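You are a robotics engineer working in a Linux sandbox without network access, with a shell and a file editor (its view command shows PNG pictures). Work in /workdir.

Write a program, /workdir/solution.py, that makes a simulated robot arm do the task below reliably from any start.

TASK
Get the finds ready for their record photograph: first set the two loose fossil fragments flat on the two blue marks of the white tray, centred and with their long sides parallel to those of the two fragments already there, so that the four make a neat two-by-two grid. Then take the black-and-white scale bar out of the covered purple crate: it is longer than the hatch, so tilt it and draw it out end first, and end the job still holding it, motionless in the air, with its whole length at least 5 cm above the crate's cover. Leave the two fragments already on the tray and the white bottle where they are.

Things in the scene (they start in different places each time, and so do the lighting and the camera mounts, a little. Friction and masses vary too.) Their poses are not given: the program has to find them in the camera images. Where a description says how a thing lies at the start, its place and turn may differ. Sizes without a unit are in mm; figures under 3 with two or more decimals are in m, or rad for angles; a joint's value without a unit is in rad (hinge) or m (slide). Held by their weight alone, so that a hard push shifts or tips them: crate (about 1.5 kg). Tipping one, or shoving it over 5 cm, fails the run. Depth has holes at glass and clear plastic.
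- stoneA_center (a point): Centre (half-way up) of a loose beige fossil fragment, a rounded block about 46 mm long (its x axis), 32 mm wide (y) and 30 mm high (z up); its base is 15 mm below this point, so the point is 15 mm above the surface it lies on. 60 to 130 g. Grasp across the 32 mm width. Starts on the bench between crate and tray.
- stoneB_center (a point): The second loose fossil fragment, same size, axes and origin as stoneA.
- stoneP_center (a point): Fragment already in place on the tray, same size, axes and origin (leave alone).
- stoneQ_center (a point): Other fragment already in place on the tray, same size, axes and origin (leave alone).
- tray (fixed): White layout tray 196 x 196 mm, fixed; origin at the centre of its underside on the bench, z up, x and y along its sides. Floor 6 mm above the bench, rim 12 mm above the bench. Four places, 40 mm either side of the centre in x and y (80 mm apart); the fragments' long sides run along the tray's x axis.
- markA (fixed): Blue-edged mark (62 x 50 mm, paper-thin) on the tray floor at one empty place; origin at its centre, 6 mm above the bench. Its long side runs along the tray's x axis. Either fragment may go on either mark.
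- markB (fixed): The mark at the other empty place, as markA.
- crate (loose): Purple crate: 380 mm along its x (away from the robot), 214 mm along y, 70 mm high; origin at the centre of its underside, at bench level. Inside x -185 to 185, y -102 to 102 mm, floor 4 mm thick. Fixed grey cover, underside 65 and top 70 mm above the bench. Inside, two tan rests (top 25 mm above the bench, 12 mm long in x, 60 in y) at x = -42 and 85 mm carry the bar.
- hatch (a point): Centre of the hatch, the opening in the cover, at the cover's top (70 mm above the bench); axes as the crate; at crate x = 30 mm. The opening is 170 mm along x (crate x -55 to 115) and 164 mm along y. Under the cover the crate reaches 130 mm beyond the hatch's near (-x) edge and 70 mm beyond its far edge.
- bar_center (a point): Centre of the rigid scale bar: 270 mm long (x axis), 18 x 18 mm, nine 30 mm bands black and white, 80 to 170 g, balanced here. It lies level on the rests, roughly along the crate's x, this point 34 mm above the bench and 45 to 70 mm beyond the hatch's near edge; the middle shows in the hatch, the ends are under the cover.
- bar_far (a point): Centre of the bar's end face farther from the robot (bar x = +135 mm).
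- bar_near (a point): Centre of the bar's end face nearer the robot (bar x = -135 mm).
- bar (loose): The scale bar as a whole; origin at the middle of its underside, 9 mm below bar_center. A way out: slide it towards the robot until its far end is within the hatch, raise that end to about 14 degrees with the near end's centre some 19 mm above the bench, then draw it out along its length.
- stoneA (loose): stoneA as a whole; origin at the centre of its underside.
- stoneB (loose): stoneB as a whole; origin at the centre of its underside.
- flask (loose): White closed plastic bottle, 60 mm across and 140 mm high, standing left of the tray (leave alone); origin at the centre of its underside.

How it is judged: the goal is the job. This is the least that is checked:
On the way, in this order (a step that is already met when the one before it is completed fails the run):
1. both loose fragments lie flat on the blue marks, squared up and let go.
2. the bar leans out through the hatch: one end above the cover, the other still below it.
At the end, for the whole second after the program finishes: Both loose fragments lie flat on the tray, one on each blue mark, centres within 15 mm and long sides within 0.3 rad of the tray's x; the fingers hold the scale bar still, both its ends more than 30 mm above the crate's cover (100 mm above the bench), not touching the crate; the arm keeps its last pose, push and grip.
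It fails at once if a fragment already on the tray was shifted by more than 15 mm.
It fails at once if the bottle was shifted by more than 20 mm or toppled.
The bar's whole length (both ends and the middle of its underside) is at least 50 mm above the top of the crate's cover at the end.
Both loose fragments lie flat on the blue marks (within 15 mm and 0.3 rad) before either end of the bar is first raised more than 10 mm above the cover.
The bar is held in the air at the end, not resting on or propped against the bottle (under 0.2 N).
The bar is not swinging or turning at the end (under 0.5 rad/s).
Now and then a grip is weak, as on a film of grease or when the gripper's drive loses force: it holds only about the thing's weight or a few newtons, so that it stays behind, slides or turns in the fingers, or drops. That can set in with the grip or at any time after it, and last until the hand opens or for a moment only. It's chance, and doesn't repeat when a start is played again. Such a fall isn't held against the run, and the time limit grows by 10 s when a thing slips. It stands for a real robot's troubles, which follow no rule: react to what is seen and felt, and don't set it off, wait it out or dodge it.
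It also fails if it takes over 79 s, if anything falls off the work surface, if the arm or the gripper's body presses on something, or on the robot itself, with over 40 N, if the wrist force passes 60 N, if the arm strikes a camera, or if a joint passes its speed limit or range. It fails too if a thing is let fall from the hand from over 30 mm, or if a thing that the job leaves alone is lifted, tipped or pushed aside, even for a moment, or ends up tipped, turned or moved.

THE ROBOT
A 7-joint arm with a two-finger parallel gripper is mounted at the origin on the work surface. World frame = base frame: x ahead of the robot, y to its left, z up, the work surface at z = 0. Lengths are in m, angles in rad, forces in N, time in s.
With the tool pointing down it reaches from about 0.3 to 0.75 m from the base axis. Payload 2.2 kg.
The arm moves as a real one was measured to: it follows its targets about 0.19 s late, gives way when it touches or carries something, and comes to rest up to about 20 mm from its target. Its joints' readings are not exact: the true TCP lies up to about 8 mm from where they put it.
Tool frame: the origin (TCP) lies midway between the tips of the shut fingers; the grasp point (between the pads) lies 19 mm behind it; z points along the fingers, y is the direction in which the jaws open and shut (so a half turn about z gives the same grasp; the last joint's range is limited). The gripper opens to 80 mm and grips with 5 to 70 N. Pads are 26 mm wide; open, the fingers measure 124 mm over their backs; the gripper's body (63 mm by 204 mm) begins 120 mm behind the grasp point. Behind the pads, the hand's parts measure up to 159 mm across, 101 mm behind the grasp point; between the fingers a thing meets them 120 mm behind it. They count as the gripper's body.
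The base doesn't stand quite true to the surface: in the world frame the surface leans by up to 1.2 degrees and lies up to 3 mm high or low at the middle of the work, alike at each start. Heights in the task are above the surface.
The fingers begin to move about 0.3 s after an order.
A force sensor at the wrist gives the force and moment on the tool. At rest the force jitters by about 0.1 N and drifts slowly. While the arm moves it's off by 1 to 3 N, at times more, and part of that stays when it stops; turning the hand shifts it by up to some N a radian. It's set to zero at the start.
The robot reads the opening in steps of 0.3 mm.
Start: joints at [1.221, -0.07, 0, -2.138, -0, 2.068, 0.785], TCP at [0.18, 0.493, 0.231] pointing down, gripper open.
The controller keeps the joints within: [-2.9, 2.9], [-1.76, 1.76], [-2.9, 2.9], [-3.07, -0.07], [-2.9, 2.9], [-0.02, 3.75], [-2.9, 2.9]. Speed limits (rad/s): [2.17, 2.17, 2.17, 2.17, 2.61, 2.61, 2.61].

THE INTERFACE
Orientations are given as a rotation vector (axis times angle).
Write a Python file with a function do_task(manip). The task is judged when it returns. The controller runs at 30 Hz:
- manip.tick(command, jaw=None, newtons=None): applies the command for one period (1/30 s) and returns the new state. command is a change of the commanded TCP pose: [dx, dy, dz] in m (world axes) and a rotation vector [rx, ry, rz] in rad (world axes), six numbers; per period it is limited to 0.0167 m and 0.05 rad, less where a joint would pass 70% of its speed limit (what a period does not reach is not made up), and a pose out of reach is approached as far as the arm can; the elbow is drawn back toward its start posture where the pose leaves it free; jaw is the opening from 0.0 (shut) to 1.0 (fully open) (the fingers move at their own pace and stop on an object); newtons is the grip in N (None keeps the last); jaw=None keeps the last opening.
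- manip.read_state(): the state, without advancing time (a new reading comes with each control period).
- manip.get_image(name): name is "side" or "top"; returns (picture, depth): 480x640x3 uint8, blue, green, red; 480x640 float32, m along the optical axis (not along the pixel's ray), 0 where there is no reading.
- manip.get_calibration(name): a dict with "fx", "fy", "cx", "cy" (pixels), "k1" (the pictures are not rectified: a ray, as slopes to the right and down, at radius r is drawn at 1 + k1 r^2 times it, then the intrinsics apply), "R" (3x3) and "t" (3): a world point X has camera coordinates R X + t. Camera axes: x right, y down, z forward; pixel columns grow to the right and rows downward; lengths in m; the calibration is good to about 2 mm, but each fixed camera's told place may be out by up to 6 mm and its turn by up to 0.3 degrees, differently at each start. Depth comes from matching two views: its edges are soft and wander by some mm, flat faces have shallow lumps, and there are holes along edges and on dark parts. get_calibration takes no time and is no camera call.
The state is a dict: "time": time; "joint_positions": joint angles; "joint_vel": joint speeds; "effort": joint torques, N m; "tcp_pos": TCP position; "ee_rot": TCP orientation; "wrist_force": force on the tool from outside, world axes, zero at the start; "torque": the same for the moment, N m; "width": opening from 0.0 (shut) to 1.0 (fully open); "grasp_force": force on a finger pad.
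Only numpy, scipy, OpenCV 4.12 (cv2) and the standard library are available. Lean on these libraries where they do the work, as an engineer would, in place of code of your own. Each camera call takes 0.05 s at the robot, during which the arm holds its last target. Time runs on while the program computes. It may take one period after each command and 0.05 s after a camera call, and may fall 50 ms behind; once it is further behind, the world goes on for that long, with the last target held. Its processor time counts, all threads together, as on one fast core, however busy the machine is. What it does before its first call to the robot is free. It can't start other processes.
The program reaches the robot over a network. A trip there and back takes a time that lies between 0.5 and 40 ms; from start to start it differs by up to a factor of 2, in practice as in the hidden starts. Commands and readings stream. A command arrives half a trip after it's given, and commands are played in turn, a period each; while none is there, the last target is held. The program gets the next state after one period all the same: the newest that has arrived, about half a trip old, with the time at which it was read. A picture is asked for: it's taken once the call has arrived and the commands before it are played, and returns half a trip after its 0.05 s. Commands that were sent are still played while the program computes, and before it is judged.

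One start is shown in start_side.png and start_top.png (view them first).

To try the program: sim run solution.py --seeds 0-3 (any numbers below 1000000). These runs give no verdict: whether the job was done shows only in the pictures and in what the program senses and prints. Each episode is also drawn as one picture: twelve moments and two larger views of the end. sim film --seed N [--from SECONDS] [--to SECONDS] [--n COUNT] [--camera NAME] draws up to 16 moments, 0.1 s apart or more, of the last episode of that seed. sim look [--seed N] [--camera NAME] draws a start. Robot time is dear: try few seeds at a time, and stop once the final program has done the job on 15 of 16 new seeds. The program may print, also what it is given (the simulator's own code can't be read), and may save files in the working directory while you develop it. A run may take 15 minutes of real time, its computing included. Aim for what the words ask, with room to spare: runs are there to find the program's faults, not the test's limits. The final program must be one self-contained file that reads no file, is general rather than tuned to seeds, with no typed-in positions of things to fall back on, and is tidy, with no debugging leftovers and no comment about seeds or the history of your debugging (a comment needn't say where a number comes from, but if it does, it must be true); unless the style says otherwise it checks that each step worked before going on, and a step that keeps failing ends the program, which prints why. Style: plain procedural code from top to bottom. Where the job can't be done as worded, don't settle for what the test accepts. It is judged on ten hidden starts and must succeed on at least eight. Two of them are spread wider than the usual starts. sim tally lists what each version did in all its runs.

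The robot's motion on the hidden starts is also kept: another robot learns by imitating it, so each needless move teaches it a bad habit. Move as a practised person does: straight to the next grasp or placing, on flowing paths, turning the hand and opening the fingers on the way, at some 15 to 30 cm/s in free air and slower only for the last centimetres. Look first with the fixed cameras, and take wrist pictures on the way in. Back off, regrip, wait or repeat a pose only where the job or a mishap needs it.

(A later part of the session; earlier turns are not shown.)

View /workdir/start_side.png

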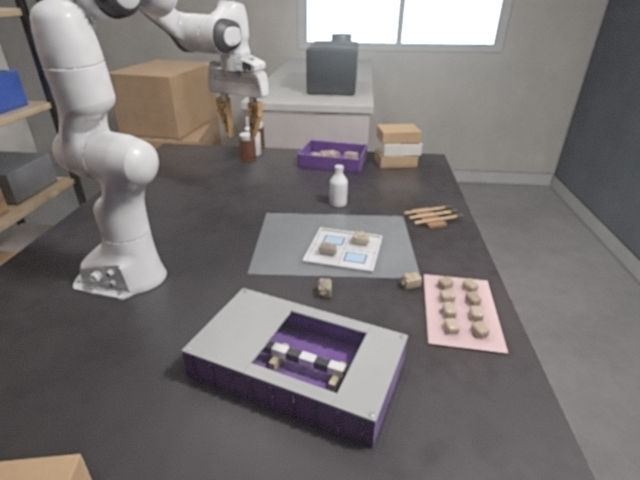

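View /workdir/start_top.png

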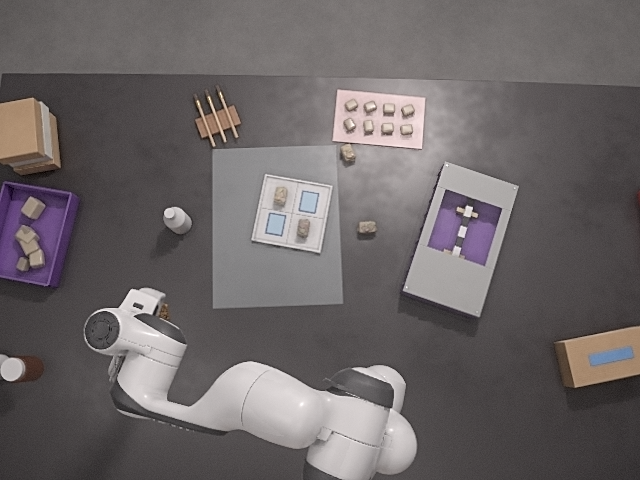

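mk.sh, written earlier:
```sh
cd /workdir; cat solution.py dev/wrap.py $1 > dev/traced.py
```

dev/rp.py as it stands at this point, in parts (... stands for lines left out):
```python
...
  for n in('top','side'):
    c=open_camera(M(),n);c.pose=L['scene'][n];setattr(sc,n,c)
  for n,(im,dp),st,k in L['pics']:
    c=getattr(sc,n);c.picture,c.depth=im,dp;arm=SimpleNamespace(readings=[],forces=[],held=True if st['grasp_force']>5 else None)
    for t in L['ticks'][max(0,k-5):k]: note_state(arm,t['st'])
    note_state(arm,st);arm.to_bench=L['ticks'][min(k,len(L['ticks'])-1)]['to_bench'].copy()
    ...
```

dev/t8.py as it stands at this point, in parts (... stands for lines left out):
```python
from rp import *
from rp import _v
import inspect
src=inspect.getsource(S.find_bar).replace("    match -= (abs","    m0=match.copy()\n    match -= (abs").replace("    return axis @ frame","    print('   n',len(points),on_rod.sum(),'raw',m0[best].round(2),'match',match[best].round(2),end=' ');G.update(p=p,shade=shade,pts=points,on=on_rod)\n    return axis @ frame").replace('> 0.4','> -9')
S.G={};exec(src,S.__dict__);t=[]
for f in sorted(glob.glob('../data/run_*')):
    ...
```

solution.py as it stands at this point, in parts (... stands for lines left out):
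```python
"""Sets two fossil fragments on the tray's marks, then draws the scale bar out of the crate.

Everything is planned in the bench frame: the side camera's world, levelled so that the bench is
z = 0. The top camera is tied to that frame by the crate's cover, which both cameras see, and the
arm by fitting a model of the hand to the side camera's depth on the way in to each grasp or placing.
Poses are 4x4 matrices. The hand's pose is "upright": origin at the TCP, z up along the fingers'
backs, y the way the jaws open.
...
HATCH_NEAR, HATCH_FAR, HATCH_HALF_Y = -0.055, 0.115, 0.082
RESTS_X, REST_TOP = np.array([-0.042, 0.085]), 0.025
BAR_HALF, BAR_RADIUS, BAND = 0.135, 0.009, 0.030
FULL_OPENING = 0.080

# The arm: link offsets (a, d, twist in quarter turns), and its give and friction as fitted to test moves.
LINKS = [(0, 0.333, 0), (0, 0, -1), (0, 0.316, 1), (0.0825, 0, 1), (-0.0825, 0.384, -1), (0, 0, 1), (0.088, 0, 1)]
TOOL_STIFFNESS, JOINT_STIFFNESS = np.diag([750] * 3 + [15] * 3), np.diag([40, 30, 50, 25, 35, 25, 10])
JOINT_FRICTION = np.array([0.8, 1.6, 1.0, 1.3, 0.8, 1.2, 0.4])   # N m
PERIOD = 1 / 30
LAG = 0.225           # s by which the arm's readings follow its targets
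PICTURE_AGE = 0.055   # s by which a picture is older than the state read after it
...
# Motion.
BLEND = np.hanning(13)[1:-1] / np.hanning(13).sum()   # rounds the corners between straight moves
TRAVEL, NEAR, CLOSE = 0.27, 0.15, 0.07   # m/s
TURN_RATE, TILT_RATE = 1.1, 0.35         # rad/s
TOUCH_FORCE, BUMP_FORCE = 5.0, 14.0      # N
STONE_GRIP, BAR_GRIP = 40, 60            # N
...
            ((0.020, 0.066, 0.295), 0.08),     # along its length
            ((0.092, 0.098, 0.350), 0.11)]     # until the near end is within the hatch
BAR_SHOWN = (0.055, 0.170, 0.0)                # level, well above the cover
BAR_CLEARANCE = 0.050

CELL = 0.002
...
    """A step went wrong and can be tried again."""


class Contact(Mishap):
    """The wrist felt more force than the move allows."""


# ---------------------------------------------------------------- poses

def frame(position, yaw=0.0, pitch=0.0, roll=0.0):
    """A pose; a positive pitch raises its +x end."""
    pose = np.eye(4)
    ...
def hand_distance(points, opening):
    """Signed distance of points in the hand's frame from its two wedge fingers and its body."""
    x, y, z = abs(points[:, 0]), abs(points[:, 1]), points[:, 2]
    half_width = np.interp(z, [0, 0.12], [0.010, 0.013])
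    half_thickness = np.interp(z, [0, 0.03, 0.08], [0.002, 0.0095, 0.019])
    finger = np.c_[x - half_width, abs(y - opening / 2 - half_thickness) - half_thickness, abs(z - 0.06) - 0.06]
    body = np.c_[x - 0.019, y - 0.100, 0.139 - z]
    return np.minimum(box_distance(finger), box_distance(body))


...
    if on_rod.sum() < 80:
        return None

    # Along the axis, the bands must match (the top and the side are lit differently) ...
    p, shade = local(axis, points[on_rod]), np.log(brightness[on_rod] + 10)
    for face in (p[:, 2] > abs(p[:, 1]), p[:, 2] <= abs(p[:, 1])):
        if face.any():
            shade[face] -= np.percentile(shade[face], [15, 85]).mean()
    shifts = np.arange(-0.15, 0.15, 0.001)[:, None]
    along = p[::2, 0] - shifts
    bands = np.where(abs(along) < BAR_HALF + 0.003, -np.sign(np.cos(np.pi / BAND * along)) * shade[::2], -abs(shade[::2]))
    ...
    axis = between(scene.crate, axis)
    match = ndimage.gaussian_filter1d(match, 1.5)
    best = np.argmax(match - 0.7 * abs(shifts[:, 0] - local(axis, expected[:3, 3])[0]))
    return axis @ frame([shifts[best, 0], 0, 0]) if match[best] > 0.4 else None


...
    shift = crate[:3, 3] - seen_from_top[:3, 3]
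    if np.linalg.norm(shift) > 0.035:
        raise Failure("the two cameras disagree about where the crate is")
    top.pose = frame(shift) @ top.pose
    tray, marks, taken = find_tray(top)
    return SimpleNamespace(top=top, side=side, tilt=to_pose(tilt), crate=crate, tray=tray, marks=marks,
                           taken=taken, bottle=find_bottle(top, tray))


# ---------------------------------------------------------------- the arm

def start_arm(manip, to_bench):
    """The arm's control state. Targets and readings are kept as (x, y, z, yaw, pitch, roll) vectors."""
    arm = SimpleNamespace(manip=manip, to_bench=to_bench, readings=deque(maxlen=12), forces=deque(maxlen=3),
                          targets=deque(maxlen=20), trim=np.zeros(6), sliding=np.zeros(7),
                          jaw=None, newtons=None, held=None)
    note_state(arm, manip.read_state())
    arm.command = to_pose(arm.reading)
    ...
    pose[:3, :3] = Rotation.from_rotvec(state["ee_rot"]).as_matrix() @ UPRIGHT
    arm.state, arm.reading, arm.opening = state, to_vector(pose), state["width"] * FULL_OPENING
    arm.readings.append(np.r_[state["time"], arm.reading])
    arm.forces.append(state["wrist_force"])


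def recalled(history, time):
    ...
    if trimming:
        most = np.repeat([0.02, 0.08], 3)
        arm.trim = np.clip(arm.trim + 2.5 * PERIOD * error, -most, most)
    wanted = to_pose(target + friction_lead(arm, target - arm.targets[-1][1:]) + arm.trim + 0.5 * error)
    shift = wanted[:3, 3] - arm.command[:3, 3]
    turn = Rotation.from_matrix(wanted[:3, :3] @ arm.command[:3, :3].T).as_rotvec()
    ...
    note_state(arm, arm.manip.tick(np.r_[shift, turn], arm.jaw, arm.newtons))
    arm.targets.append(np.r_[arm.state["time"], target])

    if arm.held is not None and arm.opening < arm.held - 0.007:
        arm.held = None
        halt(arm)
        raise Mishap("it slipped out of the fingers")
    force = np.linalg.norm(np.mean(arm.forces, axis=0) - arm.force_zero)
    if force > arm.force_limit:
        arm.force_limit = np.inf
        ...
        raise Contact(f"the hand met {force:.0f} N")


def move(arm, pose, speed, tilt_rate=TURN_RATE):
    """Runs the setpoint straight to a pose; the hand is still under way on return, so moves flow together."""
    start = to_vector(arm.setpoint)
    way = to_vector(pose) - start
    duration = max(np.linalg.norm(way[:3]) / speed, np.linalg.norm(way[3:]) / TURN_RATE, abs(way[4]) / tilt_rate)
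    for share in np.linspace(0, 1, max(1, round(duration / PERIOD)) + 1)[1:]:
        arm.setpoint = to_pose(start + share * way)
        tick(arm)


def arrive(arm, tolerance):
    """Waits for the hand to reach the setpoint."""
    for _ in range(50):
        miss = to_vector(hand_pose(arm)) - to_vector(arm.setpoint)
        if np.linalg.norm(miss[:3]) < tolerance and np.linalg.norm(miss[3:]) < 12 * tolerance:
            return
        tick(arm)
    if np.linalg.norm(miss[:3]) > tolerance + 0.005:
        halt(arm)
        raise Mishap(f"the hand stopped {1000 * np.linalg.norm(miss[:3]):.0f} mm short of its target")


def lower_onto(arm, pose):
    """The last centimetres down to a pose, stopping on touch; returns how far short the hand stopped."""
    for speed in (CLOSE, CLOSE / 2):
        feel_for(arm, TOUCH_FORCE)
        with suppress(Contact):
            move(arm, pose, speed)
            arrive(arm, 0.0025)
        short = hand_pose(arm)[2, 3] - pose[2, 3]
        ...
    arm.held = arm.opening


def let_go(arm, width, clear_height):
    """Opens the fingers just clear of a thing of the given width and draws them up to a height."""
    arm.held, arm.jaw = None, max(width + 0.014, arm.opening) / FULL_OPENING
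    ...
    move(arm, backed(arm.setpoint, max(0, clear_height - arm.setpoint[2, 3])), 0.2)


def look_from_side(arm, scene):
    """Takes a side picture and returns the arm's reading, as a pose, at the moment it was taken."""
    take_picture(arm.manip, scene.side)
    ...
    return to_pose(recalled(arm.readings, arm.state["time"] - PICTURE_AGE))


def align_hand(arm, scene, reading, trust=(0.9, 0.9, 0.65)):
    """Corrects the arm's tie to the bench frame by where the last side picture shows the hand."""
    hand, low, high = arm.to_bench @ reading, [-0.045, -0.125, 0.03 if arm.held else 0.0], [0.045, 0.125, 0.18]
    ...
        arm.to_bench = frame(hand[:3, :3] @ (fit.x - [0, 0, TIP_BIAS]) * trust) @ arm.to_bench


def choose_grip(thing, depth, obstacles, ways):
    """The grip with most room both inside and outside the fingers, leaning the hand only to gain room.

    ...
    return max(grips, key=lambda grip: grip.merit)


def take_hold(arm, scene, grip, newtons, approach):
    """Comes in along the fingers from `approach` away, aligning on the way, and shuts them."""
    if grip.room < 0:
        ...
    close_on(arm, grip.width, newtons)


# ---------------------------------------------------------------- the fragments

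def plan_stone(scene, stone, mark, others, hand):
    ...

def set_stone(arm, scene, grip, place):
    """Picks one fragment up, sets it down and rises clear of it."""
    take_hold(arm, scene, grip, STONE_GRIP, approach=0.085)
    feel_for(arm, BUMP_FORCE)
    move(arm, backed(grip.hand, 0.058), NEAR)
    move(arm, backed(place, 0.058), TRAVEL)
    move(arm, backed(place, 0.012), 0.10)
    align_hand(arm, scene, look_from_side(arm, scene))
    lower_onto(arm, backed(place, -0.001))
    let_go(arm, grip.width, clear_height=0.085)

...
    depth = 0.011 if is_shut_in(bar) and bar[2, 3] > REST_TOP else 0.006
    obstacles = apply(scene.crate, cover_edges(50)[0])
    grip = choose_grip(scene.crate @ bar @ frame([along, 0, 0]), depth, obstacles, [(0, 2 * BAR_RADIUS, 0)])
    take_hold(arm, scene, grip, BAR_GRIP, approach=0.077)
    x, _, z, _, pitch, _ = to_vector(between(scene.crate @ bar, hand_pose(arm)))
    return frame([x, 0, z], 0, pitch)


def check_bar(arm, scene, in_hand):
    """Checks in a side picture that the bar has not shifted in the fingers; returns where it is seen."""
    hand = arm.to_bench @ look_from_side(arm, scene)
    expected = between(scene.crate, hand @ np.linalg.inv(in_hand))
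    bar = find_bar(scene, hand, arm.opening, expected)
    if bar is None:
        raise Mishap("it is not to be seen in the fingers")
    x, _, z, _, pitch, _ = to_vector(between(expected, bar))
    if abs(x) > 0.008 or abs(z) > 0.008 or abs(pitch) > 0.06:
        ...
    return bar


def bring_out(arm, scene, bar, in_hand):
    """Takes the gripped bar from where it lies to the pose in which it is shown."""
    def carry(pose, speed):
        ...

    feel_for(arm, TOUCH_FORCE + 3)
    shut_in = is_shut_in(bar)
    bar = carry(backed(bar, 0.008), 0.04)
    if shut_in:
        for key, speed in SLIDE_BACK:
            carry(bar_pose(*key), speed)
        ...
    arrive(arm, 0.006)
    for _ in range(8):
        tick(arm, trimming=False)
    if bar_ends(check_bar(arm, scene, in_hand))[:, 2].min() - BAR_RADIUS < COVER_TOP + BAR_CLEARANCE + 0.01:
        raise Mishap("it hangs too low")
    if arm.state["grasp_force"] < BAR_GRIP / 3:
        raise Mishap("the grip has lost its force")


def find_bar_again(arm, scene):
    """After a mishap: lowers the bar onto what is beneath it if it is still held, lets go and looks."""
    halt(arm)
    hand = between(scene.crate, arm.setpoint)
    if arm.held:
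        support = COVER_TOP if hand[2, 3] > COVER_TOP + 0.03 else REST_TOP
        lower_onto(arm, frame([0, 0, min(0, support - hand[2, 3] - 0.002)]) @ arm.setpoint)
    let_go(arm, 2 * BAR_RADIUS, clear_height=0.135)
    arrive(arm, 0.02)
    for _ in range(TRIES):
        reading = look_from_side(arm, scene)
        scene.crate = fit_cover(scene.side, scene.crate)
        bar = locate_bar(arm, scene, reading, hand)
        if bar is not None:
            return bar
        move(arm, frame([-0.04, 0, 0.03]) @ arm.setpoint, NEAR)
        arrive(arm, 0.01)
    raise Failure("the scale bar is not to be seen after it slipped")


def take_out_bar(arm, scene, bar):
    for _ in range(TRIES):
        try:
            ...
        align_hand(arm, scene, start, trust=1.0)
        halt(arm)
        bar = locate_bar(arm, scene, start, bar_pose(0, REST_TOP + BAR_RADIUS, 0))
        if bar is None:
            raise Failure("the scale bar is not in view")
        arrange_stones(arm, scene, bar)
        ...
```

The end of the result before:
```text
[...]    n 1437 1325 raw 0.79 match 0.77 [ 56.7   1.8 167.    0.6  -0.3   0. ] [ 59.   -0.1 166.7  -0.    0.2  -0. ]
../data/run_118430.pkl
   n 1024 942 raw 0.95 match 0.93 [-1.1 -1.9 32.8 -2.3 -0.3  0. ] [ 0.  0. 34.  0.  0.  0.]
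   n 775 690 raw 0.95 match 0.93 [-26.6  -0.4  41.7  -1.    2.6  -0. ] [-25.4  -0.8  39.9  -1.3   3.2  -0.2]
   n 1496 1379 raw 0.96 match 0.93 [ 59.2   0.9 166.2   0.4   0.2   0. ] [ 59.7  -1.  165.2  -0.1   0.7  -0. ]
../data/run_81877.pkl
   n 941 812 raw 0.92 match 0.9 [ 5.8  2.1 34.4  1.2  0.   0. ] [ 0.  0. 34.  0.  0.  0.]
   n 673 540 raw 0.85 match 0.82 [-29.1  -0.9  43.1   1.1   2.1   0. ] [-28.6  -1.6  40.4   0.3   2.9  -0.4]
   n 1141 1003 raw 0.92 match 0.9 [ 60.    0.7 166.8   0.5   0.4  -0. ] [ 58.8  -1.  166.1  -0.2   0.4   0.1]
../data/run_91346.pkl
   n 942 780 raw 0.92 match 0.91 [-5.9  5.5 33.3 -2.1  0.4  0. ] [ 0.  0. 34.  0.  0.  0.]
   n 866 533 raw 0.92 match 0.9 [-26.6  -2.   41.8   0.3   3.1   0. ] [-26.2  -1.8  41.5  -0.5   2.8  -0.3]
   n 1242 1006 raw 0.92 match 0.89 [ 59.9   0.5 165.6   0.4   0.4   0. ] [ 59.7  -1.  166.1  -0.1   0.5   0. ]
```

```bash
cd /workdir; python3 - <<'E'
s=open('solution.py').read()
def rep(a,b):
    global s
    assert s.count(a)==1,(a,s.count(a));s=s.replace(a,b)
def between(a,b,new):
    global s
    i=s.index(a);j=s.index(b,i) if b else len(s);s=s[:i]+new+s[j:]
rep("The top camera is tied to that frame by the crate's cover, which both cameras see, and the\narm by fitting a model of the hand to the side camera's depth on the way in to each grasp or placing.",
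    "The top camera is tied to that frame by the crate's cover and the marks, which both cameras\nsee, and the arm by fitting a model of the hand to a side picture on the way in to each grasp or placing.")
rep("FULL_OPENING = 0.080\n","""FULL_OPENING = 0.080

# The hand as the side camera shows it, in m: a finger's section at heights above the tip, and the body.
FINGER_Z = np.array([0, 0.03, 0.08, 0.12])
FINGER_HALF_WIDTH, FINGER_THICKNESS = np.array([0.010, 0.011, 0.012, 0.013]), np.array([0.004, 0.019, 0.038, 0.038])
BODY_HALF_X, BODY_HALF_Y, BODY_Z = 0.019, 0.100, 0.139
""")
between("    half_width = np.interp","    return np.minimum(box_distance(finger)",'''    half_width, half_thickness = np.interp(z, FINGER_Z, FINGER_HALF_WIDTH), np.interp(z, FINGER_Z, FINGER_THICKNESS / 2)
    finger = np.c_[x - half_width, abs(y - opening / 2 - half_thickness) - half_thickness, np.maximum(-z, z - FINGER_Z[-1])]
    body = np.c_[x - BODY_HALF_X, y - BODY_HALF_Y, BODY_Z - z]
''')
between("    # Along the axis, the bands must","    shifts = np.arange(-0.15",'''    # Along the axis, the bands must match in each lengthwise strip (the faces are lit differently) ...
    p, shade = local(axis, points[on_rod]), np.log(brightness[on_rod] + 10)
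    across = np.cross([1, 0, 0], local(axis, scene.side.pose[:3, 3]))
    strips = np.round(p @ across / np.linalg.norm(across) / 0.003)
    for strip in np.unique(strips):
        shade[strips == strip] -= np.percentile(shade[strips == strip], [15, 85]).mean()
''')
rep("if match[best] > 0.4 else","if match[best] > 0.3 else")
between("    top.pose = frame(shift) @ top.pose","    return SimpleNamespace(top=top",'''    top.pose = frame(shift) @ top.pose
    tray, marks, taken = find_tray(top)

    # With the crate made to agree, the marks give the small turn that is left between the cameras.
    from_top, from_side = (local(crate, fit_marks(cam, tray, marks)) for cam in (top, side))
    turn = np.clip(np.arctan2(from_side[1], from_side[0]) - np.arctan2(from_top[1], from_top[0]), -0.015, 0.015)
    correction = crate @ frame([0, 0, 0], turn) @ np.linalg.inv(crate)
    top.pose, tray = correction @ top.pose, correction @ tray
    marks, taken = ([correction @ pose for pose in poses] for poses in (marks, taken))
''')
rep('''class Contact(Mishap):
    """The wrist felt more force than the move allows."""
''','''class Contact(Mishap):
    """The wrist felt more force than the move allows."""


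class WeakGrip(Mishap):
    """The pads have lost most of their force."""
''')
rep("jaw=None, newtons=None, held=None)","jaw=None, newtons=None, held=None, least_grip=0)")
rep('''    arm.forces.append(state["wrist_force"])''','''    arm.forces.append(state["wrist_force"])
    arm.grips.append(state["grasp_force"])''')
rep("forces=deque(maxlen=3),\n                          targets=deque(maxlen=20), trim","forces=deque(maxlen=3),\n                          grips=deque(maxlen=2), targets=deque(maxlen=20), trim")
rep("arm.trim + 0.5 * error","arm.trim + 0.3 * error")
between("    if arm.held is not None and arm.opening <","    force = np.linalg",'''    if arm.held and arm.opening < arm.held - 0.007:
        arm.held, arm.setpoint = None, arm.to_bench @ to_pose(target)
        raise Mishap("it slipped out of the fingers")
    if arm.held and max(arm.grips) < arm.least_grip:
        arm.least_grip, arm.setpoint = 0, arm.to_bench @ to_pose(target)
        raise WeakGrip("the grip went weak")
''')
between("def move(","def lower_onto",'''def move(arm, pose, speed, tilt_rate=TURN_RATE):
    """Runs the setpoint straight to a pose; the hand is still under way on return, so moves flow together."""
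    start = to_vector(arm.setpoint)
    way = to_vector(pose) - start
    length = np.linalg.norm(way[:3]) + 1e-6
    least_time = max(np.linalg.norm(way[3:]) / TURN_RATE, abs(way[4]) / tilt_rate, 1e-6)
    share = 0
    while share < 1:
        eased = np.sqrt(NEAR ** 2 + 2 * EASING * length * min(share + 0.02 / length, 1 - share - 0.02 / length).clip(0))
        step = PERIOD * min(min(speed, eased) / length, 1 / least_time)
        share = 1 if share + 1.4 * step > 1 else share + step
        arm.setpoint = to_pose(start + share * way)
        tick(arm)


def arrive(arm, tolerance):
    """Waits for the hand to reach the setpoint, growing less strict once it should have got there."""
    for count in range(50):
        miss = to_vector(hand_pose(arm)) - to_vector(arm.setpoint)
        allowed = tolerance + 0.0003 * max(0, count - 17)
        if np.linalg.norm(miss[:3]) < allowed and np.linalg.norm(miss[3:]) < 12 * allowed:
            return
        tick(arm)
    halt(arm)
    raise Mishap(f"the hand stopped {1000 * np.linalg.norm(miss[:3]):.0f} mm short of its target")


''')
rep("TURN_RATE, TILT_RATE =","EASING = 0.5                             # m/s^2, between NEAR and TRAVEL\nTURN_RATE, TILT_RATE =")
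between("def let_go","def look_from_side",'''def open_to(arm, width):
    """Opens the fingers just clear of a thing of the given width."""
    arm.held, arm.least_grip, arm.jaw = None, 0, max(width + 0.014, arm.opening) / FULL_OPENING
    feel_for(arm, np.inf)
    for _ in range(40):
        if arm.opening > width + 0.004:
            return
        tick(arm, trimming=False)
    raise Failure("the fingers do not open")


def let_go(arm, width, clear_height):
    """Releases a thing of the given width and draws the fingers back, up to a height."""
    open_to(arm, width)
    move(arm, backed(arm.setpoint, max(0, clear_height - arm.setpoint[2, 3])), 0.2)


''')
between("def align_hand","def choose_grip",'''def hand_shift_by_depth(scene, hand, opening, holding):
    """How far the side camera's depth puts the hand from the given pose, or None if it does not show."""
    low, high = [-0.045, -0.125, 0.03 if holding else 0.0], [0.045, 0.125, 0.18]
    points, _ = cloud(scene.side, window_round(scene.side, hand, low, high))
    on_crate = (abs(local(scene.crate, points)) < [*(CRATE_HALF + 0.01), COVER_TOP + 0.008]).all(1)
    points = local(hand, points[~on_crate & (points[:, 2] > 0.045)])
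    points = points[(points > low).all(1) & (points < high).all(1)]
    points = points[::len(points) // 700 + 1]
    if len(points) < 150:
        return None
    fit = least_squares(lambda shift: 1000 * hand_distance(points - shift, opening), np.full(3, 1e-3),
                        loss="cauchy", f_scale=2, x_scale=1e-3, ftol=1e-4)
    return hand[:3, :3] @ fit.x if np.median(abs(fit.fun)) < 4 and np.linalg.norm(fit.x) < 0.025 else None


def hand_shift_by_colour(side, hand, opening):
    """The sideways shift that lays the fingers' outline on their amber, which is sharper than their depth."""
    zoom, search = 4, 12
    window = window_round(side, hand, [-0.04, -0.1, -0.015], [0.04, 0.1, 0.12])
    blue, _, red = cv2.split(cv2.resize(side.picture[window], None, fx=zoom, fy=zoom).astype(np.float32))
    amber = np.clip((red - blue) / (red + blue + 20), 0.05, 0.25)
    drawn = np.zeros_like(amber)
    sections = list(zip(FINGER_HALF_WIDTH, FINGER_THICKNESS, FINGER_Z))
    parts = [([(x, sign * (opening / 2 + y), z) for w, t, z in sections for x in (-w, w) for y in (0, t)], 1)
             for sign in (1, -1)]
    parts.append((list(product((-BODY_HALF_X, BODY_HALF_X), (-BODY_HALF_Y, BODY_HALF_Y), (BODY_Z, 0.2))), 0))
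    for corners, value in parts:
        pixels = (project(side, apply(hand, corners)) - [window[1].start, window[0].start] + 0.5) * zoom - 0.5
        cv2.fillConvexPoly(drawn, cv2.convexHull(pixels.round().astype(np.int32)), value)
    matches = cv2.matchTemplate(amber, drawn[search:-search, search:-search], cv2.TM_CCOEFF_NORMED)
    _, best, _, (column, _) = cv2.minMaxLoc(matches)
    pixel_size = local(side.pose, hand[:3, 3])[2] / side.cal["fx"]
    return side.pose[:3, 0] * (column - search) / zoom * pixel_size * (best > 0.7)


def align_hand(arm, scene, reading, trust=(1.0, 0.85, 0.6)):
    """Corrects the arm's tie to the bench frame by where the last side picture shows the hand."""
    hand = arm.to_bench @ reading
    shift = hand_shift_by_depth(scene, hand, arm.opening, arm.held)
    if shift is not None:
        shift += hand_shift_by_colour(scene.side, frame(shift) @ hand, arm.opening)
        arm.to_bench = frame((shift - [0, 0, TIP_BIAS]) * trust) @ arm.to_bench


''')
between("def take_hold","# ---------------------------------------------------------------- the fragments",'''def take_hold(arm, scene, grip, newtons, approach, lift, lift_speed):
    """Comes in along the fingers, aligning on the way, grips and starts to lift; returns where it gripped.

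    A grip that goes weak before the thing has left its place is opened and taken again there.
    """
    if grip.room < 0:
        raise Failure("there is no room for the fingers beside the thing to be gripped")
    feel_for(arm, BUMP_FORCE)
    arm.jaw = grip.opening / FULL_OPENING
    move(arm, backed(grip.hand, approach), TRAVEL)
    move(arm, backed(grip.hand, 0.028), NEAR)
    align_hand(arm, scene, look_from_side(arm, scene))
    if lower_onto(arm, grip.hand) > 0.012:
        raise Mishap("the fingers came down on something")
    for _ in range(TRIES):
        close_on(arm, grip.width, newtons)
        gripped, arm.least_grip = hand_pose(arm), newtons / 3
        feel_for(arm, BUMP_FORCE)
        try:
            move(arm, backed(grip.hand, lift), lift_speed)
            return gripped
        except WeakGrip:
            print("The grip went weak; gripping again.")
            lower_onto(arm, grip.hand)
            open_to(arm, grip.width)
    raise Failure(f"the grip went weak {TRIES} times running")


''')
between("    take_hold(arm, scene, grip, STONE_GRIP","    move(arm, backed(place, 0.058)",'''    take_hold(arm, scene, grip, STONE_GRIP, approach=0.085, lift=0.058, lift_speed=NEAR)
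    arm.least_grip = 0   # once under way, the mark is the best place to take even a weakly held fragment
''')
rep("lower_onto(arm, backed(place, -0.001))","lower_onto(arm, backed(place, 0.001))")
rep('''    take_hold(arm, scene, grip, BAR_GRIP, approach=0.077)
    x, _, z, _, pitch, _ = to_vector(between(scene.crate @ bar, hand_pose(arm)))''','''    gripped = take_hold(arm, scene, grip, BAR_GRIP, approach=0.077, lift=BAR_LIFT, lift_speed=0.035)
    x, _, z, _, pitch, _ = to_vector(between(scene.crate @ bar, gripped))''')
rep("BAR_CLEARANCE = 0.050","BAR_LIFT, BAR_CLEARANCE = 0.008, 0.050")
rep("    bar = carry(backed(bar, 0.008), 0.04)\n","    bar = backed(bar, BAR_LIFT)\n")
rep('''returns where it is seen."""''','''returns where it is, if seen."""''')
between('''    if bar is None:
        raise Mishap("it is not to be seen in the fingers")''',"def bring_out",'''    if bar is not None:
        x, _, z, _, pitch, _ = to_vector(between(expected, bar))
        if abs(x) > 0.008 or abs(z) > 0.008 or abs(pitch) > 0.06:
            raise Mishap("it shifted in the fingers")
    return bar


''')
between("    if bar_ends(check_bar(arm","def find_bar_again",'''    bar = check_bar(arm, scene, in_hand)
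    if bar is None or bar_ends(bar)[:, 2].min() - BAR_RADIUS < COVER_TOP + BAR_CLEARANCE + 0.01:
        raise Mishap("it is not seen well above the cover")
    tick(arm, trimming=False)


''')
between('''    halt(arm)
    hand = between(scene.crate, arm.setpoint)''',"    let_go(arm, 2 * BAR",'''    hand, arm.least_grip = between(scene.crate, arm.setpoint), 0
    if arm.held:
        height = np.clip(hand[2, 3] - 0.025, REST_TOP - 0.002, COVER_TOP - 0.002)
        with suppress(Mishap):
            lower_onto(arm, frame([0, 0, min(0, height - hand[2, 3])]) @ arm.setpoint)
''')
open('solution.py','w').write(s)
E
cd dev; sed -i 's/readings=\[\],forces=\[\]/readings=[],forces=[],grips=[]/' rp.py; sed -i "s/.replace('> 0.4'/.replace('> 0.3'/" t8.py; python3 t8.py | cut -c1-110; cd ..; sh dev/mk.sh; sim run dev/traced.py --seeds 12-17 | grep -v -e survey -e start_arm -e align_hand -e drawn
```

```text
../data/run_106688.pkl
   n 1058 923 raw 0.85 match 0.81 [-7.9  6.1 32.9 -2.2  0.2 -0. ] [ 0.  0. 34.  0.  0.  0.]
   n 738 630 raw 0.59 match 0.57 [-25.9   2.3  40.8  -1.3   3.7   0. ] [-24.6   1.5  40.6  -1.6   3.    0.2]
   n 721 603 raw 0.52 match 0.5 [-21.8   0.5  40.3  -0.6   2.2   0. ] [-21.6  -0.5  39.3  -0.8   2.4   0.1]
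   n 712 602 raw 0.5 match 0.49 [-22.6  -4.7  40.5   1.1   3.2   0. ] [-19.6  -5.   40.4   0.2   2.6   0.4]
   n 1436 1322 raw 0.88 match 0.85 [ 57.1   1.9 167.    0.5  -0.2  -0. ] [ 59.   -0.1 166.7  -0.    0.2  -0. ]
../data/run_118430.pkl
   n 1024 942 raw 0.96 match 0.93 [-1.1 -1.9 32.8 -2.3 -0.3  0. ] [ 0.  0. 34.  0.  0.  0.]
   n 774 690 raw 0.95 match 0.93 [-26.6  -0.5  41.8  -0.9   2.6   0. ] [-25.4  -0.8  39.9  -1.3   3.2  -0.2]
   n 1496 1379 raw 0.96 match 0.93 [ 59.2   0.9 166.2   0.4   0.2   0. ] [ 59.7  -1.  165.2  -0.1   0.7  -0. ]
../data/run_81877.pkl
   n 941 812 raw 0.93 match 0.9 [ 5.8  2.1 34.4  1.2  0.   0. ] [ 0.  0. 34.  0.  0.  0.]
   n 673 540 raw 0.87 match 0.83 [-29.1  -0.9  43.1   1.1   2.1   0. ] [-28.6  -1.6  40.4   0.3   2.9  -0.4]
   n 1141 1003 raw 0.94 match 0.91 [ 61.    0.7 166.8   0.5   0.4  -0. ] [ 58.8  -1.  166.1  -0.2   0.4   0.1]
../data/run_91346.pkl
   n 942 780 raw 0.95 match 0.92 [-5.9  5.5 33.3 -2.1  0.4  0. ] [ 0.  0. 34.  0.  0.  0.]
   n 864 531 raw 0.92 match 0.91 [-26.4  -1.9  41.8   0.3   3.1   0. ] [-26.2  -1.8  41.5  -0.5   2.8  -0.3]
   n 1242 1006 raw 0.96 match 0.92 [ 59.9   0.5 165.6   0.4   0.4   0. ] [ 59.7  -1.  166.1  -0.1   0.5   0. ]
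seed 12: ran (46.83 s, 0.28 s of it while the program computed)
  peaks (forces smoothed over 0.04 s; joint_speed as a share of its limit): {'wrist_N': 3.93, 'joint_speed': 0.28}
  printed:
    [ 0.00] find_bar (10ms) (array([-1.1, -1.9, 32.8, -2.3, -0.3,  0. ]), 'exp', array([ 0.,  0., 34.,  0.,  0.,  0.]))
    [ 0.00] find_stones (44ms) [(array([545.8,  84.5, -24.4]), array([  75. , -375.9,  -26. ])), (array([677.4, -16.3,  27.4]), array([ 203.8, -480.4,   25.8]))]
    [ 0.00] plan_stones (4ms) [(array([545.8,  84.5,   8. , -24.4,   0. ,   0. ]), 58, 13), (array([677.4, -16.3,   8. ,  27.4,   0. ,   0. ]), 58, 13)]
    [ 3.85] lower_onto (52ms) (array([ 0.3, -0.6,  2.4, -0.4,  0.1, -0. ]), array([-0.3,  0.8, -0.6]))
    [ 4.58] close_on (45ms) (30.1, 39.7)
    [ 7.63] lower_onto (36ms) (array([ 0. , -2.4,  0.4, -0.5, -0.1, -0.3]), array([-0.2, -0. , -0.5]))
    [11.82] lower_onto (50ms) (array([-0.4,  0.4,  2. ,  0.2,  0.2,  0.1]), array([-0.7,  0.2, -0.3]))
    [12.55] close_on (40ms) (29.8, 40.0)
    [16.30] lower_onto (38ms) (array([ 0.2, -2.2, -0.2, -0.7, -0.1, -0.2]), array([-0. ,  0.4, -0.5]))
    [20.27] find_stones (46ms) [(array([470.4, 452.4,   2.8]), array([ 9.9, -6.1,  1.2])), (array([389.8, 450.6,   2.3]), array([ 9.1, -5.6,  0.7]))]
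    [20.27] plan_stones (28ms) [(array([470.4, 452.4,  14. ,   2.8,   0. ,   0. ]), 52, 10), (array([389.8, 450.6,  14. ,   2.3,   0. ,   0. ]), 52, 10)]
    [24.54] lower_onto (47ms) (array([ 0.3, -0.3,  1.4,  0. ,  0.3, -0.2]), array([-0.6,  0.9,  0. ]))
    [25.21] close_on (39ms) (29.8, 40.0)
    [26.96] lower_onto (46ms) (array([-0.8, -2.3, -0.4,  0.2, -0.1, -0.4]), array([-0.2,  0.3, -0.9]))
    [29.68] lower_onto (56ms) (array([-1.4, -2.1, -1. , -0.1, -0.1,  0.2]), array([-0.6, -0. , -0.2]))
    [30.38] close_on (38ms) (29.2, 40.0)
    [31.93] lower_onto (33ms) (array([-0.9, -1.4,  1.5, -0. ,  0. , -0.1]), array([-0.2, -1.1, -0.8]))
    [35.92] find_stones (40ms) [(array([457.6, 453.2,   4.2]), array([-2.9, -4.9,  2.6])), (array([377.4, 450.7,   3.6]), array([-3.3, -5.3,  2. ]))]
    [37.23] lower_onto (45ms) (array([-0.6,  0.1,  2.2, -0. ,  0.2,  0.1]), array([-0.5,  0.3,  0.1]))
    [37.99] close_on (41ms) (14.0, 60.0)
    The grip went weak; gripping again.
    [38.42] lower_onto (17ms) (array([ 1.1,  0.8, -1.7,  1. ,  0.4,  0.2]), array([-0.7,  0.6,  0.4]))
    [39.49] close_on (38ms) (14.0, 60.0)
    The grip went weak; gripping again.
    [39.83] lower_onto (14ms) (array([ 0.3,  0.5, -2.3,  0.5,  0.2,  0.2]), array([-0.1,  0.2, -0.5]))
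    [40.89] close_on (34ms) (14.0, 60.0)
    [41.92] find_bar (15ms) (array([-26.3,  -2.6,  41. ,  -0.4,   2.3,   0. ]), 'exp', array([-27.4,  -3. ,  41.8,  -1.4,   2.1,  -0.5]))
    [45.34] find_bar (13ms) (array([ 60.4,   1.5, 166.8,   0.7,   0.3,   0. ]), 'exp', array([ 58. ,  -0.7, 167.9,  -0.1,   0.2,   0. ]))
    Done: both fragments are on their marks and the bar is held above the crate.
    log 118430
seed 13: ran (24.59 s, 0.2 s of it while the program computed)
  peaks (forces smoothed over 0.04 s; joint_speed as a share of its limit): {'wrist_N': 7.36, 'joint_speed': 0.55}
  printed:
    [ 0.00] find_bar (12ms) (array([-8.1,  5.9, 32.9, -2.1,  0.2, -0. ]), 'exp', array([ 0.,  0., 34.,  0.,  0.,  0.]))
    [ 0.00] find_stones (44ms) [(array([545.4,  85.5,  68.5]), array([   2.9, -164.8,   57.5])), (array([470.6, 123.5,  60.2]), array([ -63.3, -113.3,   49.3]))]
    [ 0.00] plan_stones (4ms) [(array([470.6, 123.5,   8. ,  60.2,   0. ,   0. ]), 58, 13), (array([545.4,  85.5,   8. ,  68.5,   0. ,   0. ]), 58, 13)]
    [ 3.58] lower_onto (47ms) (array([-1.6, -1. ,  1.1,  0. , -0.2, -0.2]), array([ 0.6,  0.3, -0.5]))
    [ 4.31] close_on (39ms) (29.8, 40.0)
    [ 6.97] lower_onto (55ms) (array([-2.4,  0. , -2.2, -0.1,  0.1,  0.2]), array([-0. ,  0.2, -1.2]))
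    [10.06] lower_onto (43ms) (array([-2. ,  0.2,  1.1,  0.1, -0.2, -0.1]), array([-0.1,  0.6, -0.1]))
    [10.79] close_on (30ms) (30.3, 39.1)
    [13.32] lower_onto (35ms) (array([-2.7, -4.3, -0.4, -0.6, -0.1, -0.5]), array([-5. , -1.8, 16.1]))
    [16.66] find_stones (50ms) [(array([511.1, 249.1,   7.4]), array([ 0.3,  2.3, -3.6])), (array([591.7, 260.1,  10. ]), array([ 1.3, -2.2, -0.9]))]
    [18.03] lower_onto (47ms) (array([-0.1, -1.1,  1.8,  0. ,  0. , -0.1]), array([0.9, 0. , 0.1]))
    [18.80] close_on (46ms) (15.5, 59.9)
    [19.73] find_bar (18ms) (array([-27.2,  -0.5,  41.7,  -1. ,   2.8,   0. ]), 'exp', array([-26.3,  -0.4,  42.9,  -1.5,   2.7,  -0.1]))
    [23.12] find_bar (19ms) (array([ 58.2,   1.6, 167.3,   0.6,   0. ,   0. ]), 'exp', array([ 57.5,  -0.2, 168.7,  -0. ,   0.1,  -0.1]))
    Done: both fragments are on their marks and the bar is held above the crate.
    log 106688
seed 14: ran (26.07 s, 0.24 s of it while the program computed)
  peaks (forces smoothed over 0.04 s; joint_speed as a share of its limit): {'wrist_N': 6.14, 'joint_speed': 0.56}
  printed:
    [ 0.00] find_bar (12ms) (array([ 5.8,  2.1, 34.4,  1.2,  0. ,  0. ]), 'exp', array([ 0.,  0., 34.,  0.,  0.,  0.]))
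    [ 0.00] find_stones (44ms) [(array([467.9,  76.4,  87.2]), array([-123. , -170.7,  101.8])), (array([543.7,  -5. ,  64.9]), array([ -29.1, -230.3,   79.5]))]
    [ 0.00] plan_stones (4ms) [(array([467.9,  76.4,   8. ,  87.2,   0. ,   0. ]), 58, 13), (array([543.7,  -5. ,   8. ,  64.9,   0. ,   0. ]), 58, 13)]
    [ 3.63] lower_onto (42ms) (array([-1.2,  0.5,  1.9,  0.1, -0.3, -0. ]), array([-0.7,  0.2, -1.3]))
    [ 4.37] close_on (35ms) (29.8, 39.9)
    [ 7.56] lower_onto (37ms) (array([ 2.1, -1.2, -0.3, -0.6, -0.1,  0.3]), array([-0.3, -0.1, -1.4]))
    [11.28] lower_onto (62ms) (array([-1.8,  1. , -0.9,  0.1, -0.2, -0.3]), array([ 0.2, -0.1, -0.2]))
    [12.05] close_on (46ms) (29.2, 39.8)
    [14.95] lower_onto (41ms) (array([ 1.3, -3.4,  0.5, -0.5,  0.3, -0.3]), array([-0.5, -0.1,  1.7]))
    [17.82] find_stones (46ms) [(array([633.6, 206.4, -15.7]), array([ 4.6, -3.1, -1.1])), (array([647.2, 291.3, -12.1]), array([-3.6,  2.4,  2.5]))]
    [19.23] lower_onto (52ms) (array([-0.6, -0. ,  1.1,  0.1, -0. , -0. ]), array([-0.1, -0. , -0.7]))
    [19.99] close_on (45ms) (14.0, 60.0)
    [21.16] find_bar (10ms) (array([-29.6,  -0.5,  42.8,   0.5,   2.4,   0. ]), 'exp', array([-29.9,  -1.6,  42.5,   0.1,   2.5,  -0.4]))
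    [24.58] find_bar (14ms) (array([ 59.9,   0.8, 166.8,   0.5,   0.6,   0. ]), 'exp', array([ 57.6,  -0.8, 168.3,  -0.2,   0. ,   0.1]))
    Done: both fragments are on their marks and the bar is held above the crate.
    log 81877
seed 15: ran (25.82 s, 0.19 s of it while the program computed)
  peaks (forces smoothed over 0.04 s; joint_speed as a share of its limit): {'wrist_N': 3.49, 'joint_speed': 0.64}
  printed:
    [ 0.00] find_bar (12ms) (array([ 4. , -3.6, 32. , -0.6,  0.3,  0. ]), 'exp', array([ 0.,  0., 34.,  0.,  0.,  0.]))
    [ 0.00] find_stones (48ms) [(array([602.1, 167.7,  71.7]), array([ 112.3, -179.1,   59.8])), (array([550.5,  92.2,  67.3]), array([  46.3, -242.3,   55.5]))]
    [ 0.00] plan_stones (4ms) [(array([602.1, 167.7,   8. ,  71.7,   0. ,   0. ]), 58, 13), (array([550.5,  92.2,   8. ,  67.3,   0. ,   0. ]), 58, 13)]
    [ 3.80] lower_onto (49ms) (array([ 0.2, -0.2,  1.2, -0.1,  0.3,  0.1]), array([-0.5, -0.1, -0.4]))
    [ 4.53] close_on (41ms) (30.3, 39.3)
    [ 7.33] lower_onto (49ms) (array([-2.7, -1. , -1.3,  0.5,  0. ,  0.2]), array([-0.1, -0.5, -0.9]))
    [10.82] lower_onto (65ms) (array([-1.5,  1.6, -2.1,  0.1, -0. , -0.1]), array([-0.1, -0.1,  0.5]))
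    [11.55] close_on (41ms) (30.3, 38.8)
    [14.42] lower_onto (43ms) (array([ 0.5, -0.9, -2.3, -0.1, -0.3,  0. ]), array([ 0.5, -0.1, -0.5]))
    [17.68] find_stones (49ms) [(array([458. , 318.4,   7.8]), array([ 2.2, -1.9, -4. ])), (array([382.9, 301.8,  19.1]), array([ 5.5, -2.8,  7.2]))]
    [19.06] lower_onto (49ms) (array([-0.5, -0.6,  2. ,  0. ,  0. , -0.1]), array([ 0.3, -0.7, -0.3]))
    [19.82] close_on (43ms) (15.5, 60.0)
    [20.96] find_bar (13ms) (array([-27.5,  -0.6,  41.8,  -0.8,   2.1,   0. ]), 'exp', array([-28.4,  -1.1,  42.2,  -0.8,   2.7,  -0.2]))
    [24.35] find_bar (13ms) (array([ 59.9,   1.9, 167.4,   0.4,   0.7,   0. ]), 'exp', array([ 57.5,   0. , 168.8,  -0.1,   0.1,   0. ]))
    Done: both fragments are on their marks and the bar is held above the crate.
    log 101018
seed 16: ran (25.26 s, 0.21 s of it while the program computed)
  peaks (forces smoothed over 0.04 s; joint_speed as a share of its limit): {'wrist_N': 4.26, 'joint_speed': 0.56}
  printed:
    [ 0.00] find_bar (12ms) (array([ 5.9, -3.8, 33.5,  2.3, -0.2,  0. ]), 'exp', array([ 0.,  0., 34.,  0.,  0.,  0.]))
    [ 0.00] find_stones (44ms) [(array([410. , 105.6, -83.5]), array([-125. , -221.9,  -90.3])), (array([505.6, 198.3, -35.4]), array([ -19.1, -141.1,  -42.2]))]
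    [ 0.00] plan_stones (0ms) [(array([410. , 105.6,   8. ,  96.5,   0. ,   0. ]), 58, 13), (array([505.6, 198.3,   8. , -35.4,   0. ,   0. ]), 58, 13)]
    [ 3.44] lower_onto (49ms) (array([ 0.4, -0.4,  2.1,  0.2, -0.6,  0.1]), array([ 0.2, -0.1,  0.2]))
    [ 4.17] close_on (43ms) (29.8, 40.0)
    [ 7.47] lower_onto (55ms) (array([ 1.5, -0.7, -2.7, -0.4, -0.2, -0.2]), array([-0.8,  0.1, -0.4]))
    [10.79] lower_onto (62ms) (array([-1.2, -1.9, -1.1,  0. , -0.1,  0.2]), array([-0.7,  1.1,  0.1]))
    [11.53] close_on (42ms) (29.8, 39.9)
    [13.99] lower_onto (49ms) (array([-0.7, -2.4, -0.9,  0.1, -0.2,  0.1]), array([-0.7, -0.1, -1.1]))
    [17.06] find_stones (45ms) [(array([511.2, 338.5,   7.9]), array([ 3.1, -2.6,  1.1])), (array([507., 420.,  10.]), array([ 8.5, -1.2,  3.2]))]
    [18.43] lower_onto (42ms) (array([-0.8, -0.7,  1.7,  0. , -0.1, -0.1]), array([-0.6, -0.1,  0.2]))
    [19.19] close_on (42ms) (15.5, 60.0)
    [20.36] find_bar (8ms) (array([-28.8,  -0.8,  43.1,   0.3,   1.2,   0. ]), 'exp', array([-30. ,  -0.8,  42.7,  -0.2,   2.7,  -0.2]))
    [23.79] find_bar (10ms) (array([ 58.2,   1.8, 168.5,   0.6,   0.2,   0. ]), 'exp', array([ 56.7,  -0. , 170. ,  -0.2,   0.1,   0.1]))
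    Done: both fragments are on their marks and the bar is held above the crate.
    log 73916
seed 17: ran (40.0 s, 0.27 s of it while the program computed)
  peaks (forces smoothed over 0.04 s; joint_speed as a share of its limit): {'wrist_N': 5.48, 'joint_speed': 0.54}
  printed:
    [ 0.00] find_bar (16ms) (array([-4.4, -0.2, 34. ,  0.4,  0.1,  0. ]), 'exp', array([ 0.,  0., 34.,  0.,  0.,  0.]))
    [ 0.00] find_stones (43ms) [(array([599.5, 100.2, -21.2]), array([ 148.7, -145.2,  -24.8])), (array([516.4,  85.1,  85. ]), array([  64.8, -155. ,   81.5]))]
    [ 0.00] plan_stones (8ms) [(array([599.5, 100.2,   8. , -21.2,   0. ,   0. ]), 58, 13), (array([516.4,  85.1,   8. ,  85. ,   0. ,   0. ]), 58, 13)]
    [ 3.94] lower_onto (49ms) (array([-0.3,  0.4,  1.7, -0.2, -0.1,  0.3]), array([ 1.4, -0.3,  0. ]))
    [ 4.67] close_on (41ms) (29.8, 40.0)
    [ 7.40] lower_onto (48ms) (array([-0.1, -2.5, -1.2, -0.2, -0.2, -0.3]), array([ 0.3,  0.5, -1.1]))
    [11.17] lower_onto (67ms) (array([-0.9,  2.3, -1.7,  0.2, -0.1, -0.1]), array([0.1, 0.3, 0.1]))
    [11.93] close_on (44ms) (29.2, 40.0)
    Fragment: it slipped out of the fingers; looking again.
    [15.97] find_stones (44ms) [(array([519.1,  84.6,  82. ]), array([  67.4, -155.7,   78.4])), (array([522.6, 313.2,   2.5]), array([ 5.7, -7.2, -1.1]))]
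    [15.97] plan_stones (16ms) [(array([519.1,  84.6,   8. ,  82. ,   0. ,   0. ]), 58, 13), (array([522.6, 313.2,  14. ,   2.5,   0. ,   0. ]), 52, 10)]
    [19.38] lower_onto (43ms) (array([ 0.4,  0.7,  1.5, -0.5, -0. ,  0.1]), array([-0. ,  0.1,  0. ]))
    [20.14] close_on (43ms) (29.5, 39.9)
    [23.04] lower_onto (37ms) (array([-1.5, -0.8, -1.4, -0.1, -0.1,  0.1]), array([ 0.4, -0. ,  0.9]))
    [25.71] lower_onto (44ms) (array([ 0.1, -0.2,  1.9, -0. ,  0.1, -0.1]), array([ 0. , -0.1,  0.8]))
    [26.41] close_on (39ms) (29.5, 40.0)
    [28.27] lower_onto (45ms) (array([-1.9, -1.2, -2.3, -0.2, -0. , -0.1]), array([ 0.5, -0.1, -1.2]))
    [32.00] find_stones (46ms) [(array([516.3, 316.4,   0.2]), array([-0.4, -3.5, -3.4])), (array([446. , 231.7,   4.7]), array([ 3.7, -4.4,  1.2]))]
    [33.38] lower_onto (47ms) (array([-0.6, -0.6,  2.3,  0. ,  0.1, -0. ]), array([ 0. , -0.1, -0.4]))
    [34.14] close_on (43ms) (14.0, 60.0)
    [35.14] find_bar (18ms) (array([-28. ,  -3.1,  42.8,   0.5,   2.7,   0. ]), 'exp', array([-27.6,  -3.6,  42.5,   0. ,   2.7,  -0.2]))
    [38.53] find_bar (19ms) (array([ 58.2,   1.5, 167.7,   0.8,   0.6,   0. ]), 'exp', array([ 57.6,   0. , 168.6,  -0. ,   0.1,  -0. ]))
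    Done: both fragments are on their marks and the bar is held above the crate.
    log 111445
6 run
```

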